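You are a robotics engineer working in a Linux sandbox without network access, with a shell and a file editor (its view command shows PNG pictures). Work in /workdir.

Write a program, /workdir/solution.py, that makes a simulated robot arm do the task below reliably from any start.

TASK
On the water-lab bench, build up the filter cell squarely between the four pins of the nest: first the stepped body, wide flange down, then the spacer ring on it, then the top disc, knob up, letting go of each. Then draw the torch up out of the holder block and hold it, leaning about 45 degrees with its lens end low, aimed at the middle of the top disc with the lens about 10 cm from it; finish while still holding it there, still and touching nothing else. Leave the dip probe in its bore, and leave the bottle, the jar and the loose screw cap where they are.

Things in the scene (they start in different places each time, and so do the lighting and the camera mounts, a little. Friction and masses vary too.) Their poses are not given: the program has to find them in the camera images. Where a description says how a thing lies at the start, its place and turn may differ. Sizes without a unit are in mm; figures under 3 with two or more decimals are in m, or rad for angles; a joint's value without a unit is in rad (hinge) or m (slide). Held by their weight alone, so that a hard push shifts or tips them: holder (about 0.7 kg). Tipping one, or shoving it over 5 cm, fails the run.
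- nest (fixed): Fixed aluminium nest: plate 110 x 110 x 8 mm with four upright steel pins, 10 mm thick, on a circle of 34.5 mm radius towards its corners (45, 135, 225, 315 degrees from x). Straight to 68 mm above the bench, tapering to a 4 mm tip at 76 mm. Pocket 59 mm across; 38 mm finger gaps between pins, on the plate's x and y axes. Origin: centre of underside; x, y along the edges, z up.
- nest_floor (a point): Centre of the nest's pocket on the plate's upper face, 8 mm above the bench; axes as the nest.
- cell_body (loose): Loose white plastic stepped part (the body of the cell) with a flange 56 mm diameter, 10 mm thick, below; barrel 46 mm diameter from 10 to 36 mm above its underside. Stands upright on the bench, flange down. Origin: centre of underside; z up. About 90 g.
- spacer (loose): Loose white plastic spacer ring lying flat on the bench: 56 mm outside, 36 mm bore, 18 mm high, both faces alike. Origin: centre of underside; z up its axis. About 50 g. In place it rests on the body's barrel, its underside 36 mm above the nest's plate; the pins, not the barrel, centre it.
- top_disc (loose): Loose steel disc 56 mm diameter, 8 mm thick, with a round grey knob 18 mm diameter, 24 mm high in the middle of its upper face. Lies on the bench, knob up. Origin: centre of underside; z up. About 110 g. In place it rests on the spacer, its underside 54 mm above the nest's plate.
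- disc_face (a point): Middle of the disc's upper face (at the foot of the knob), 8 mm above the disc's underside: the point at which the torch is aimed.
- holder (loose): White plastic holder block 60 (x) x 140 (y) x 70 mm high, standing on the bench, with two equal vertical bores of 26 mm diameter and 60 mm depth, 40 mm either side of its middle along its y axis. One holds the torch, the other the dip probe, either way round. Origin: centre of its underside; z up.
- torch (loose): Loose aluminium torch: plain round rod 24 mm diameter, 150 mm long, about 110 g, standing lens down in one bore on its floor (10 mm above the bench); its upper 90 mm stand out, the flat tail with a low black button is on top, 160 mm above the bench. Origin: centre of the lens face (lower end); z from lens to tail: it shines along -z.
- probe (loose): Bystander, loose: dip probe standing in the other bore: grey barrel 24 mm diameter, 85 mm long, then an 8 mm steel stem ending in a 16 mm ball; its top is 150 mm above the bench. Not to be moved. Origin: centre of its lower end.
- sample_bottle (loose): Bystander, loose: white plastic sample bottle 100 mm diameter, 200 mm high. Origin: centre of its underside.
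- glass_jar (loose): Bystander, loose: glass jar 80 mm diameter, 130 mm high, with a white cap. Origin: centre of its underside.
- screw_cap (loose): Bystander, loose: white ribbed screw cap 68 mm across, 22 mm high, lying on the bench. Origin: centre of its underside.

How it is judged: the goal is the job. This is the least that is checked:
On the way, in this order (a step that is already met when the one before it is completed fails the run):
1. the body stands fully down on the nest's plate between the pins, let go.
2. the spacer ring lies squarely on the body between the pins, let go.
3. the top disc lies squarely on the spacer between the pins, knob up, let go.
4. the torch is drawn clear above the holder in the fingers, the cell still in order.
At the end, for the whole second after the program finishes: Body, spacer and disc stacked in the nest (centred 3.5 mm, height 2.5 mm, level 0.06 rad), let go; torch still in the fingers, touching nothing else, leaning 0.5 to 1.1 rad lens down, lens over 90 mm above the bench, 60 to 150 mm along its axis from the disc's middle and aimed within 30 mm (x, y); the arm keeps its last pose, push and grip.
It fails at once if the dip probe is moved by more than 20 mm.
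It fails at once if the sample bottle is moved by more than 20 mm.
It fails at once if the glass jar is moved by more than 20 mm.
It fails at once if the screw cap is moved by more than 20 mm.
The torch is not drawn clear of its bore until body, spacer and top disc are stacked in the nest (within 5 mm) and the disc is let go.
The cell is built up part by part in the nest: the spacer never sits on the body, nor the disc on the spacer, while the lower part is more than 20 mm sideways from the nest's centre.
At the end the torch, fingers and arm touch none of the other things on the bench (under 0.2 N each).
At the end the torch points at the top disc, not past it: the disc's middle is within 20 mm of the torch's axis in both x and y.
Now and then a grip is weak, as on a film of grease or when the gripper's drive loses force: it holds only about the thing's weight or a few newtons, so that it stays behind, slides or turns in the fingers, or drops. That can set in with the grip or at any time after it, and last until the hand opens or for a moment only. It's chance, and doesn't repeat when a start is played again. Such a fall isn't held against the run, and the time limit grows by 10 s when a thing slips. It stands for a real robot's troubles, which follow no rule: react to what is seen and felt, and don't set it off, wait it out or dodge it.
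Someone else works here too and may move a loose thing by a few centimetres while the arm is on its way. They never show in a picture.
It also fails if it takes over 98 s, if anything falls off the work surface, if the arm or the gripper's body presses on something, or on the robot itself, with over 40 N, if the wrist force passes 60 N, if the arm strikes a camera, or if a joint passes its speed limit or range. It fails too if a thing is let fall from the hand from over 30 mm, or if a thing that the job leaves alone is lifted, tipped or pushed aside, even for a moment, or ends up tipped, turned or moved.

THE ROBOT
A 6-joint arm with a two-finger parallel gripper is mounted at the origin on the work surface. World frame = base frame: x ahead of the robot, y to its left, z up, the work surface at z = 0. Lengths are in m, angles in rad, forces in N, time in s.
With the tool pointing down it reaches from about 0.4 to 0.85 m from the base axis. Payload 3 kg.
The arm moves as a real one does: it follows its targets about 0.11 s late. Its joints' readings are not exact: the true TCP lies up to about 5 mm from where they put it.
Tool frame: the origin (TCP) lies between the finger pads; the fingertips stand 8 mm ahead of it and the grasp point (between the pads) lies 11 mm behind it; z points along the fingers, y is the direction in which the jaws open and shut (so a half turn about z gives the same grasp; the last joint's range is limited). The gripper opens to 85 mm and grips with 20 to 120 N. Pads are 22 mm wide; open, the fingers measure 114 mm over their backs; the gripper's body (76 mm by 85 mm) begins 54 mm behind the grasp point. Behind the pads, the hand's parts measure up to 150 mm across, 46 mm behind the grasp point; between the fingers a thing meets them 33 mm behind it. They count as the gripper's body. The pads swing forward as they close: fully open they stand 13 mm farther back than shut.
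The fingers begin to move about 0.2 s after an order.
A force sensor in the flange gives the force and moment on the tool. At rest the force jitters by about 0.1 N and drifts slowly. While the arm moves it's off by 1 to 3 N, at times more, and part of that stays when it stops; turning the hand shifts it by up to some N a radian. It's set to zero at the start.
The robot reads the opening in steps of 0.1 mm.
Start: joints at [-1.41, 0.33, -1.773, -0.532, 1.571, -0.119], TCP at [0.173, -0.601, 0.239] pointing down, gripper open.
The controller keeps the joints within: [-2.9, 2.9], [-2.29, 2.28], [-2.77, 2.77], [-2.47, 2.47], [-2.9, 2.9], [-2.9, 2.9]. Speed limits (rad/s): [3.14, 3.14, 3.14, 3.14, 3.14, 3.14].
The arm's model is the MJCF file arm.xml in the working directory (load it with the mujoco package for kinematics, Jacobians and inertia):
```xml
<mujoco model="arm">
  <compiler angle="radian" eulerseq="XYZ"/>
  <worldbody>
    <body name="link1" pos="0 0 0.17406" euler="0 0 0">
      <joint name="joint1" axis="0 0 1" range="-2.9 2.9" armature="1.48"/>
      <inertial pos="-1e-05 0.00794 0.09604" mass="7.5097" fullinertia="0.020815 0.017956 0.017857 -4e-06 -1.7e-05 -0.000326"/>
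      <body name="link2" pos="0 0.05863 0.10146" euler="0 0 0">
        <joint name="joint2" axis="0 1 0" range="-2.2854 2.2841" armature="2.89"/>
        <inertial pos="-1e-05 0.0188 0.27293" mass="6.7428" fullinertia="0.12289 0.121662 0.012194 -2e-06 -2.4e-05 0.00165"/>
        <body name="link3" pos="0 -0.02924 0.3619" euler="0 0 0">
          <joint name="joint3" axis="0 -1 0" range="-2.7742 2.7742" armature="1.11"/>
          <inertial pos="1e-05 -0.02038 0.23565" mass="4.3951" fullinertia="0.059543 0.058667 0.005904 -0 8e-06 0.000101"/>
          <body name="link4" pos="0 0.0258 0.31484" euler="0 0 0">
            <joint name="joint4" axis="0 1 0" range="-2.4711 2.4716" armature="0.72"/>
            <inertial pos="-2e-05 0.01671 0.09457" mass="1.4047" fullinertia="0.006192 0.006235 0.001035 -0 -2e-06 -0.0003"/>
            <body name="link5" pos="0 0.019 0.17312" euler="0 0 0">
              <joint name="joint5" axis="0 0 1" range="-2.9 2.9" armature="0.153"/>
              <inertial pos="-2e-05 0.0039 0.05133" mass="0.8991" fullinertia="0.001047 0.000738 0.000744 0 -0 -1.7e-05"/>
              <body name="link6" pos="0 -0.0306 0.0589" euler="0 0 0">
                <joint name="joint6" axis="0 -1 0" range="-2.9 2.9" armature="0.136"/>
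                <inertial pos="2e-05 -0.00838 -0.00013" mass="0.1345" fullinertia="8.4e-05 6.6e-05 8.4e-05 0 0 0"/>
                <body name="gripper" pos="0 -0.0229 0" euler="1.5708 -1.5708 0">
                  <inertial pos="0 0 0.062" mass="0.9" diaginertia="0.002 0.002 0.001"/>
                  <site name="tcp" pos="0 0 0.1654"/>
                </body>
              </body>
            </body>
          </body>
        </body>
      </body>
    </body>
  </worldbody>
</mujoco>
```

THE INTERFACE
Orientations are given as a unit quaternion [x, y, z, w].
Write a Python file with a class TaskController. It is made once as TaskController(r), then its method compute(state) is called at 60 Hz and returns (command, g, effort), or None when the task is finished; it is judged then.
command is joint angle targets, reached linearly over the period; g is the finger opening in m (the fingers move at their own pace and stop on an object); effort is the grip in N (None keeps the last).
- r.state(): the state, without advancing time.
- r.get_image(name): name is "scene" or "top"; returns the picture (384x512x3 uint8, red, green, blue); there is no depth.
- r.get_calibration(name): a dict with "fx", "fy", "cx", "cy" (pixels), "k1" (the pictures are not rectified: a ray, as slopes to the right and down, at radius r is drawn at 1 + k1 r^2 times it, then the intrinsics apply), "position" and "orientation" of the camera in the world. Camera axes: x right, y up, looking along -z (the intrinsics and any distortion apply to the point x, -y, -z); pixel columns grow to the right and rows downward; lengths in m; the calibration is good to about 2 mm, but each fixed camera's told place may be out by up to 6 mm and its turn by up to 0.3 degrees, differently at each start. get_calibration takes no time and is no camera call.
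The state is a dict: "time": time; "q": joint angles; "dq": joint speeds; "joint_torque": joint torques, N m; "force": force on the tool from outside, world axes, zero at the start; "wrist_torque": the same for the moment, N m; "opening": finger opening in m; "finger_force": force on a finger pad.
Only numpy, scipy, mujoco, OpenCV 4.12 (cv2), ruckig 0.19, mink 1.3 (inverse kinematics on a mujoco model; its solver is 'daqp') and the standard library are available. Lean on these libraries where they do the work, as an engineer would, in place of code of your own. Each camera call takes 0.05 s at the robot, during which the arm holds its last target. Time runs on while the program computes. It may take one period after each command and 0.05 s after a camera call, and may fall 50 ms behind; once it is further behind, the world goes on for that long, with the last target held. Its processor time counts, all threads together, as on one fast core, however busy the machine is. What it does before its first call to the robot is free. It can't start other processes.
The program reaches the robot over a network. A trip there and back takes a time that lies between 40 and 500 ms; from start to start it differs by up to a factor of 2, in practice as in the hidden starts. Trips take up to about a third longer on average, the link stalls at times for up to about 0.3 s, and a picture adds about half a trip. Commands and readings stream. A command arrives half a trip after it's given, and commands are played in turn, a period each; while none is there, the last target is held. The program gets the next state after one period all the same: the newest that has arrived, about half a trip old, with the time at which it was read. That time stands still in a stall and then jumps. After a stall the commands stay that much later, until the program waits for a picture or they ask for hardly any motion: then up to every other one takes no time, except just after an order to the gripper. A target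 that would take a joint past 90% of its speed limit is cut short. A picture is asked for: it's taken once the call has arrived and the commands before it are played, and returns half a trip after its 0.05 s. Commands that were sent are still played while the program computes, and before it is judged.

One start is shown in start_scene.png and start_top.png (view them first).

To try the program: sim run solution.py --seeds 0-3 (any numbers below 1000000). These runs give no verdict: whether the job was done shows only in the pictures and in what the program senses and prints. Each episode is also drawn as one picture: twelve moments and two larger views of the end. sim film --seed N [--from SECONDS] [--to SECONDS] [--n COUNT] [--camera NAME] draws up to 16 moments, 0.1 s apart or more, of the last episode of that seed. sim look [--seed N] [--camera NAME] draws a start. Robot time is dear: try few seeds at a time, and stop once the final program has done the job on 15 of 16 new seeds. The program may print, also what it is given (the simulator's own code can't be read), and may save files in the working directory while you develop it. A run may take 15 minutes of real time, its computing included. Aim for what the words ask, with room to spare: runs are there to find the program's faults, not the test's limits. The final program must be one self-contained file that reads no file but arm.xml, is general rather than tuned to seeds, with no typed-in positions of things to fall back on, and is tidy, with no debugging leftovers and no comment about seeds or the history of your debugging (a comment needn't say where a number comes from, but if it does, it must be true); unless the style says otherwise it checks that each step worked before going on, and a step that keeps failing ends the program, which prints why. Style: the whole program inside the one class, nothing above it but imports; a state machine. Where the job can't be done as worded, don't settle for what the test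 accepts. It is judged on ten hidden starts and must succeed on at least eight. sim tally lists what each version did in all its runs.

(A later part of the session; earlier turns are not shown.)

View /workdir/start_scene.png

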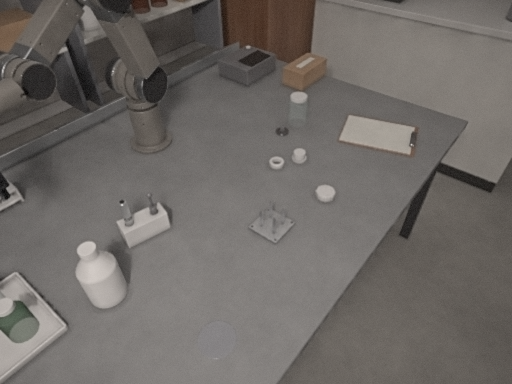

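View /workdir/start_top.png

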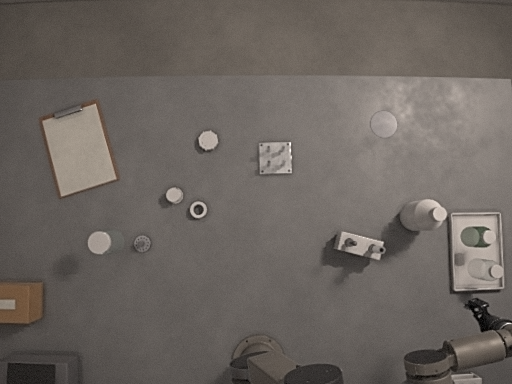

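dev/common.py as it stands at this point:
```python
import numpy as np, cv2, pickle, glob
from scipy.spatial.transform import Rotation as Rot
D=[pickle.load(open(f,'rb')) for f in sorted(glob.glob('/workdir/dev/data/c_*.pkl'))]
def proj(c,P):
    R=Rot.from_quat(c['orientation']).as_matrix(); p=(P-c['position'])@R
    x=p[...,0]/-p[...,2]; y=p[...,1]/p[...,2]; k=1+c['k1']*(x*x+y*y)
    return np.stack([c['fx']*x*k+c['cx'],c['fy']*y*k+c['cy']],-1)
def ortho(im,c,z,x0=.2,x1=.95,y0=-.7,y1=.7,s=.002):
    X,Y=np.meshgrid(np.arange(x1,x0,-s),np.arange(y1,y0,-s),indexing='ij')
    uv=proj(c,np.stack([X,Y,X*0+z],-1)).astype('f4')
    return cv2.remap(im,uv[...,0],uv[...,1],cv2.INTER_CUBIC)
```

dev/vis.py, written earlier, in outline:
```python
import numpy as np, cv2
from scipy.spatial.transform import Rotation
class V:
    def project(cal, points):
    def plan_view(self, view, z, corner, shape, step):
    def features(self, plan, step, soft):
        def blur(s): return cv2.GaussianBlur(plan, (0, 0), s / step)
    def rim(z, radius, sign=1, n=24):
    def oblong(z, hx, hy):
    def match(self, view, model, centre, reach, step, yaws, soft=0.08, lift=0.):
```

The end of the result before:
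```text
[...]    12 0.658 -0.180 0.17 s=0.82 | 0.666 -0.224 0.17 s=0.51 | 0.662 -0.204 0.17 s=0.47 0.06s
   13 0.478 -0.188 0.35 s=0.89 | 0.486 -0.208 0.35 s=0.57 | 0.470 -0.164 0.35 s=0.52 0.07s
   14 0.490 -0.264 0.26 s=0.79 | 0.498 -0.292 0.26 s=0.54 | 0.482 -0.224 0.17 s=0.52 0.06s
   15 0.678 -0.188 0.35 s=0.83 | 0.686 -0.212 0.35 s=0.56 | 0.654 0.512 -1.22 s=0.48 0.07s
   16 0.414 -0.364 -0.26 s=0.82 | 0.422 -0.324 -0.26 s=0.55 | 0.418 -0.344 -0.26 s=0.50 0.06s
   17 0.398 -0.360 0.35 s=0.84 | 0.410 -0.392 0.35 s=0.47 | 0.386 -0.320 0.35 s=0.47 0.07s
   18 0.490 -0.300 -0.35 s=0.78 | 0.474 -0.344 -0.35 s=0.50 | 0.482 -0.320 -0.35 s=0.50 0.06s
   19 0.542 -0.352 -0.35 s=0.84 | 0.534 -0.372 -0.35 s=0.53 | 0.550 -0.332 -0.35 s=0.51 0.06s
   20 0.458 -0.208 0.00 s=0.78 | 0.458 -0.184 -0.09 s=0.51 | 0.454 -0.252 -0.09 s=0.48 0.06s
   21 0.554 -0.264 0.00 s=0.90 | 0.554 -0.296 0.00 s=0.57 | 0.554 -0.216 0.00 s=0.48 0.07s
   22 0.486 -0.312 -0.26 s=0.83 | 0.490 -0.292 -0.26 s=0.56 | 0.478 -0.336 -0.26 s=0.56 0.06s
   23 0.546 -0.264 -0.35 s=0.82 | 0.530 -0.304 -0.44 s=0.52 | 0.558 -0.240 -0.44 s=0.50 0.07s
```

```bash
cd /workdir/dev; cat > t2.py <<'E'
from common import *; from vis import V
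v=V(); R=pickle.load(open('/tmp/R.pkl','rb'))
Z=dict(spacer=.018,body=.036,cap=.022,jar=.13,disc=.008,nest=.008,holder=.07)
sq=np.array([[1,1],[1,-1],[-1,1],[-1,-1]])
def dots(z,p): return z,np.array(p),None
def best(view,m,p,yr):
    y=p[2]+yr; tot,c=v.match(view,m,p[:2],.003,.0005,y,soft=.5); return v.peaks(tot,c,.0005,y,1)[0]
views=[(d['im']['top'][0].astype('f4').mean(2),d['cal']['top']) for d in D]
ok=[0,1,2,3,4,5,6,8,9,10,11,14,15,16]
for n,f,rs,yr in [('spacer',lambda r:[v.rim(.018,r)],[.026,.027,.028,.029],[0]),('spacer',lambda r:[v.rim(.018,r,-1)],[.016,.017,.018,.019],[0]),
 ('body',lambda r:[v.rim(.036,r)],[.021,.022,.023,.024],[0]),('cap',lambda r:[v.rim(.022,r)],[.031,.032,.033,.034,.035],[0]),
 ('jar',lambda r:[v.rim(.13,r)],[.034,.035,.036,.037,.038],[0]),
 ('disc',lambda r:[dots(.008,v.rim(0,r,n=12)[1])],[.018,.019,.02,.021,.022],np.linspace(-.1,.1,5)),
 ('nest',lambda r:[dots(.008,sq*r)],[.044,.045,.046,.047,.048],np.linspace(-.05,.05,9)),
 ('nest',lambda r:[v.oblong(.008,r,r)],[.053,.054,.055,.056],np.linspace(-.05,.05,9)),
 ('holder',lambda r:[v.oblong(.07,r,r+.04)],[.028,.029,.03,.031],np.linspace(-.05,.05,9))]:
    print(n,[(r,round(np.mean([best(views[k],f(r),R[n][k][0][0],np.array(yr))[1] for k in ok]),3).item()) for r in rs])
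T=[]
for k in range(24):
  p=R['holder'][k][0][0]; row=[]
  for cam in ('top','scene'):
    u=v.project(D[k]['cal'][cam],np.r_[p[:2],.1]).astype(int)
    row.append(cv2.resize(D[k]['im'][cam][0][u[1]-36:u[1]+36,u[0]-40:u[0]+40,::-1],None,fx=4,fy=4,interpolation=cv2.INTER_CUBIC))
  T.append(np.hstack(row))
cv2.imwrite('/tmp/m0.png',np.vstack([np.hstack(T[i:i+3]) for i in range(0,15,3)]))
E
python t2.py
```

View /tmp/m0.png

```text
spacer [(0.026, 0.532), (0.027, 0.613), (0.028, 0.628), (0.029, 0.575)]
spacer [(0.016, 0.659), (0.017, 0.687), (0.018, 0.669), (0.019, 0.583)]
body [(0.021, 0.398), (0.022, 0.487), (0.023, 0.514), (0.024, 0.473)]
cap [(0.031, 0.485), (0.032, 0.535), (0.033, 0.544), (0.034, 0.494), (0.035, 0.388)]
jar [(0.034, 0.524), (0.035, 0.524), (0.036, 0.452), (0.037, 0.347), (0.038, 0.239)]
disc [(0.018, 0.285), (0.019, 0.398), (0.02, 0.437), (0.021, 0.384), (0.022, 0.245)]
nest [(0.044, 0.592), (0.045, 0.747), (0.046, 0.782), (0.047, 0.718), (0.048, 0.468)]
nest [(0.053, 0.408), (0.054, 0.475), (0.055, 0.451), (0.056, 0.346)]
holder [(0.028, 0.323), (0.029, 0.423), (0.03, 0.469), (0.031, 0.466)]
```

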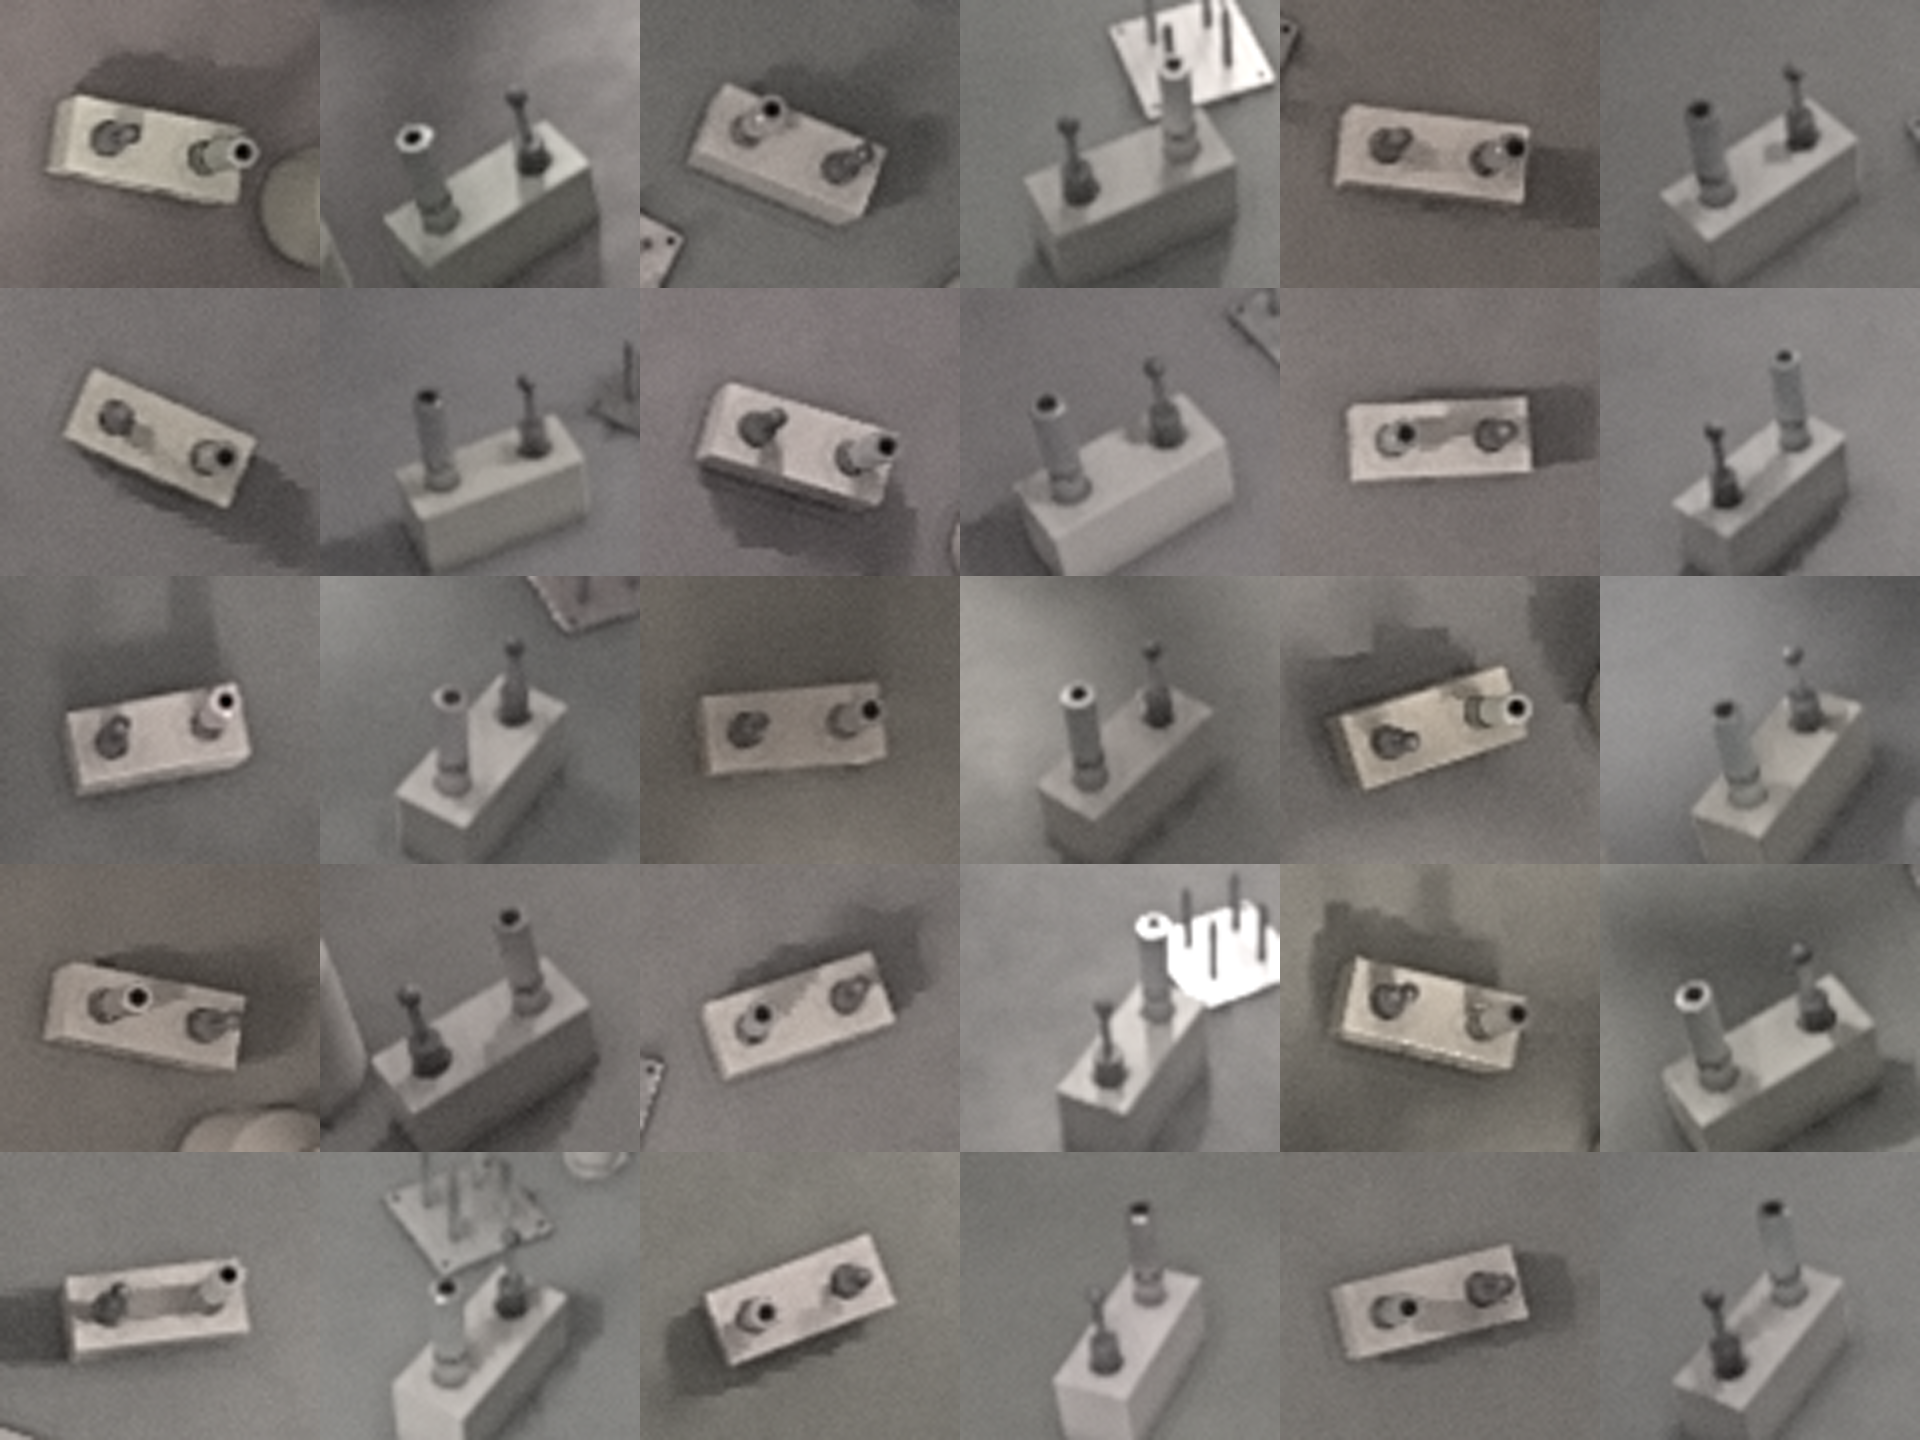

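```bash
cd /workdir/dev; cat > exp1.py <<'E'
import numpy as np, cv2, mujoco, mink, ruckig, pickle, sys, time
from scipy.spatial.transform import Rotation
sys.path.insert(0,'/workdir/dev')
from vis import V
class TaskController(V):
    def __init__(s,r):
        s.r=r; s.model=mujoco.MjModel.from_xml_path('/workdir/arm.xml'); s.data=mujoco.MjData(s.model)
        s.cfg=mink.Configuration(s.model); s.task=mink.FrameTask('tcp','site',1.0,0.3); s.lim=[mink.ConfigurationLimit(s.model)]
        s.otg=ruckig.Ruckig(5,1/60); s.inp=ruckig.InputParameter(5); s.out=ruckig.OutputParameter(5)
        s.g=.085; s.eff=20; s.run=None; s.log=[]; s.tag=''; s.ims=[]
    def fk(s,q):
        s.data.qpos[:]=q; mujoco.mj_kinematics(s.model,s.data); return s.data.site_xpos[0].copy(), s.data.site_xmat[0].reshape(3,3).copy()
    def compute(s,st):
        s.st=st
        if s.run is None:
            s.q=np.array(st['q']); p,R=s.fk(s.q); s.cfg.update(s.q)
            s.pose=np.r_[p,np.arctan2(R[1,0],R[0,0]),0]; print(s.pose,R); s.inp.current_position=s.pose; s.run=s.main()
        try: next(s.run)
        except StopIteration:
            pickle.dump((s.log,s.ims),open('/workdir/dev/data/e1_%d.pkl'%time.time_ns(),'wb')); return None
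        R=Rotation.from_euler('ZX',[s.pose[3],np.pi+s.pose[4]]).as_matrix()
        s.task.set_target(mink.SE3.from_rotation_and_translation(mink.SO3.from_matrix(R),s.pose[:3]))
        for _ in range(2): s.cfg.integrate_inplace(mink.solve_ik(s.cfg,[s.task],1.,'daqp',1e-6,limits=s.lim),1.)
        s.q=s.cfg.q
        s.log.append(dict(st,tag=s.tag,cmd=s.pose.copy(),tcp=s.fk(st['q'])[0],g=s.g,qc=s.q.copy()))
        return s.q,s.g,s.eff
    def move(s,t,v=.5,until=None):
        i=s.inp; i.target_position=list(t)+[0]*(5-len(t)); i.max_velocity=[v]*3+[2,1]; i.max_acceleration=[1.5]*3+[6,3]; i.max_jerk=[12]*3+[50,25]; i.synchronization=ruckig.Synchronization.Phase
        while 1:
            res=s.otg.update(i,s.out); s.out.pass_to_input(i); s.pose=np.array(s.out.new_position); yield
            if res==ruckig.Result.Finished: return
            if until and until():
                i.current_velocity=[0]*5; i.current_acceleration=[0]*5; return
    def wait(s,t):
        for _ in range(int(t*60)): yield
    def shot(s): s.ims.append((s.tag,s.r.get_image('scene'),s.r.get_image('top')))
    def main(s):
        view=(s.r.get_image('top').astype('f4').mean(2),s.r.get_calibration('top'))
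        sq=np.array([[1,1],[1,-1],[-1,1],[-1,-1]])
        def find(m,y,yr):
            t,c=s.match(view,m,(.55,.1),(.25,.35),.002,y); p=s.peaks(t,c,.002,y,1)[0][0]
            y=p[2]+yr; t,c=s.match(view,m,p[:2],.004,.0005,y,.5); return s.peaks(t,c,.0005,y,1)[0][0]
        n=find([(.008,sq*.046,None),s.oblong(.008,.055,.055)],np.radians(np.arange(-45,45,4)),np.linspace(-.06,.06,13))
        b=find([s.rim(.036,.023)],[0],np.zeros(1)); print('nest',n,'body',b)
        s.tag='go'
        yield from s.move([*s.pose[:2],.29,s.pose[3]])
        y0=n[2]+np.pi/2*np.round((s.pose[3]+1.4-n[2])/(np.pi/2)-.5)
        for k,yaw in enumerate((y0,y0+np.pi/2)):
            ex=np.array([np.cos(yaw),np.sin(yaw)]); p=n[:2]+.0244*ex
            s.tag='go'
            if k==0: yield from s.move([*p,.29,yaw])
            yield from s.move([*p,.09,yaw]); yield from s.wait(.5)
            s.tag='down'; yield from s.move([*p,.056,yaw],.05); yield from s.wait(.5)
            s.tag='close%d'%k; print('yaw',yaw)
            f0=s.st['force'].copy()
            while s.g>.05 and np.linalg.norm(s.st['force']-f0)<4: s.g-=.025/60; yield
            yield from s.wait(.8); s.shot()
            s.tag='open'; s.g=.085; yield from s.wait(.7)
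            yield from s.move([*p,.09,yaw])
        s.g=0; p=n[:2]+.0244*ex+.0244*np.array([-ex[1],ex[0]]); s.tag='shut'
        p=n[:2]+(b[:2]-n[:2])*.5
        yield from s.move([*p,.10,yaw]); yield from s.wait(.5);yield from s.move([*p,.02,yaw]); yield from s.wait(.5)
        s.tag='touch'; f0=s.st['force'].copy()
        yield from s.move([*p,-.002,yaw],.008,lambda:s.st['force'][2]-f0[2]>3); yield from s.wait(.7)
        s.tag='up'; s.g=.085
        yield from s.move([*p,.09,yaw]); yield from s.move([*b[:2],.09,yaw]); yield from s.wait(.3); s.shot()
        yield from s.move([*b[:2],.022,yaw],.08); yield from s.wait(.5)
        s.tag='grip'; s.g=.03; s.eff=50; yield from s.wait(1.3); s.shot()
        s.tag='lift'; yield from s.move([*b[:2],.06,yaw],.1); yield from s.wait(.7); s.shot()
        s.tag='set'; yield from s.move([*b[:2],.027,yaw],.1); yield from s.wait(.4);f0=s.st['force'].copy()
        yield from s.move([*b[:2],.018,yaw],.008,lambda:s.st['force'][2]-f0[2]>3); yield from s.wait(.7)
        s.tag='rel'; s.g=.06; yield from s.wait(.8)
E
cd ..; sim run dev/exp1.py --seeds 1
```

```text
seed 1: stopped at 18.63 s: the force at the wrist passed 60 N (18.63 s, 0.12 s of it while the program computed)
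  peaks (forces smoothed over 0.04 s; joint_speed as a share of its limit): {'wrist_N': 60.65, 'joint_speed': 0.62}
  printed:
    [ 0.17254544 -0.6004711   0.23872876 -1.29102038  0.        ] [[ 2.76140116e-01 -9.61117372e-01 -1.83429598e-04]
     [-9.61116655e-01 -2.76140136e-01  1.18340693e-03]
     [-1.18804523e-03 -1.50488886e-04 -9.99999283e-01]]
    nest [ 0.4955    -0.0555     0.4512389] body [0.493  0.2225 0.    ]
    yaw -1.1195574287564276
    yaw 0.45123889803846895
seed 1 drawn, picture: /workdir/pics/film_25_1.png
1 run
```

View /workdir/pics/film_25_1.png

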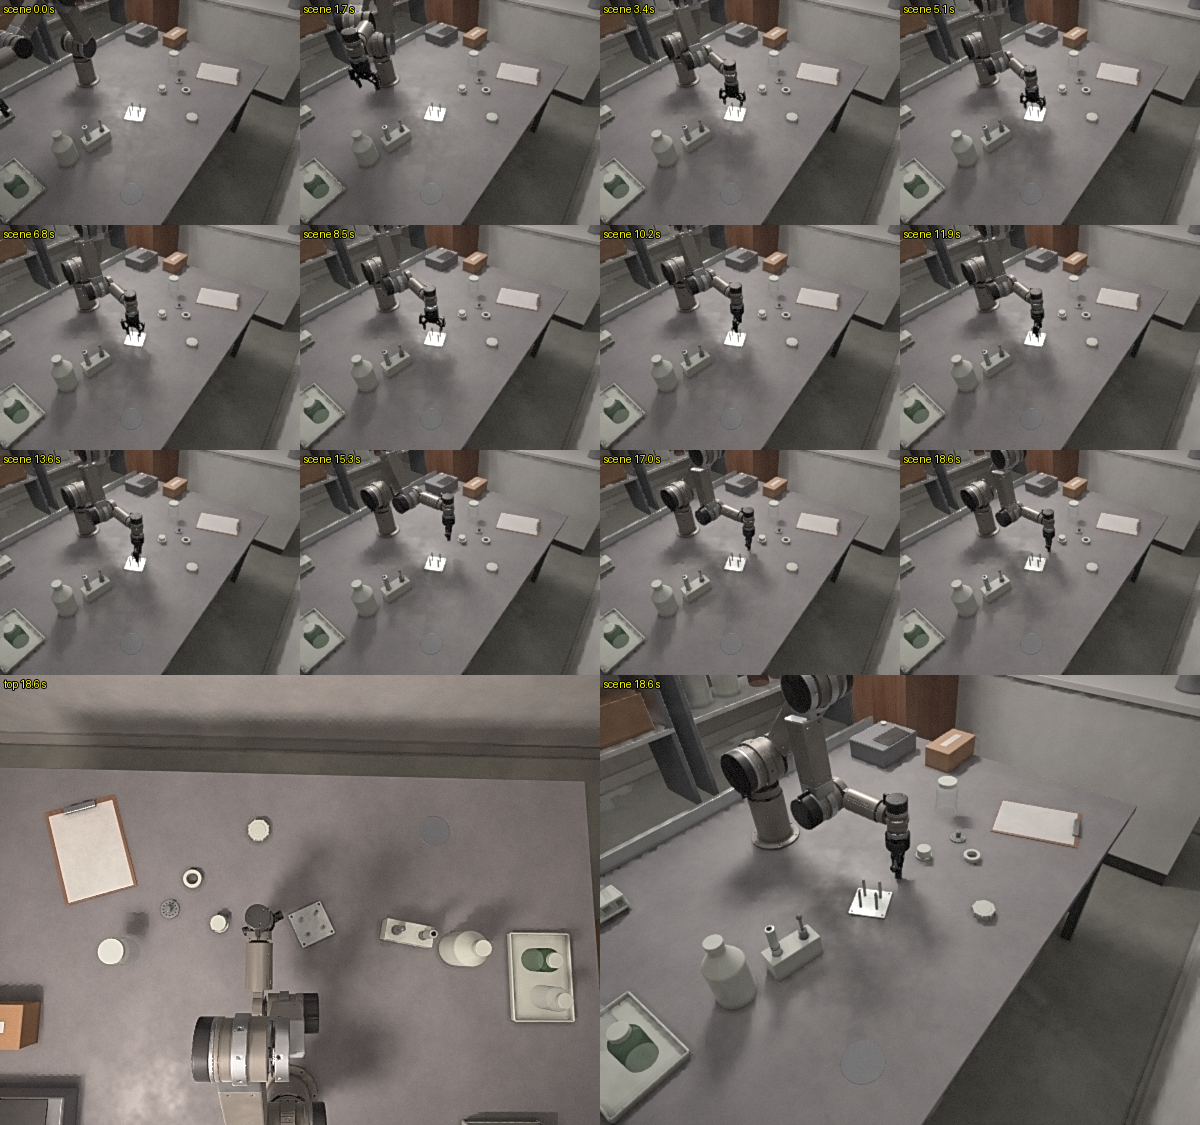

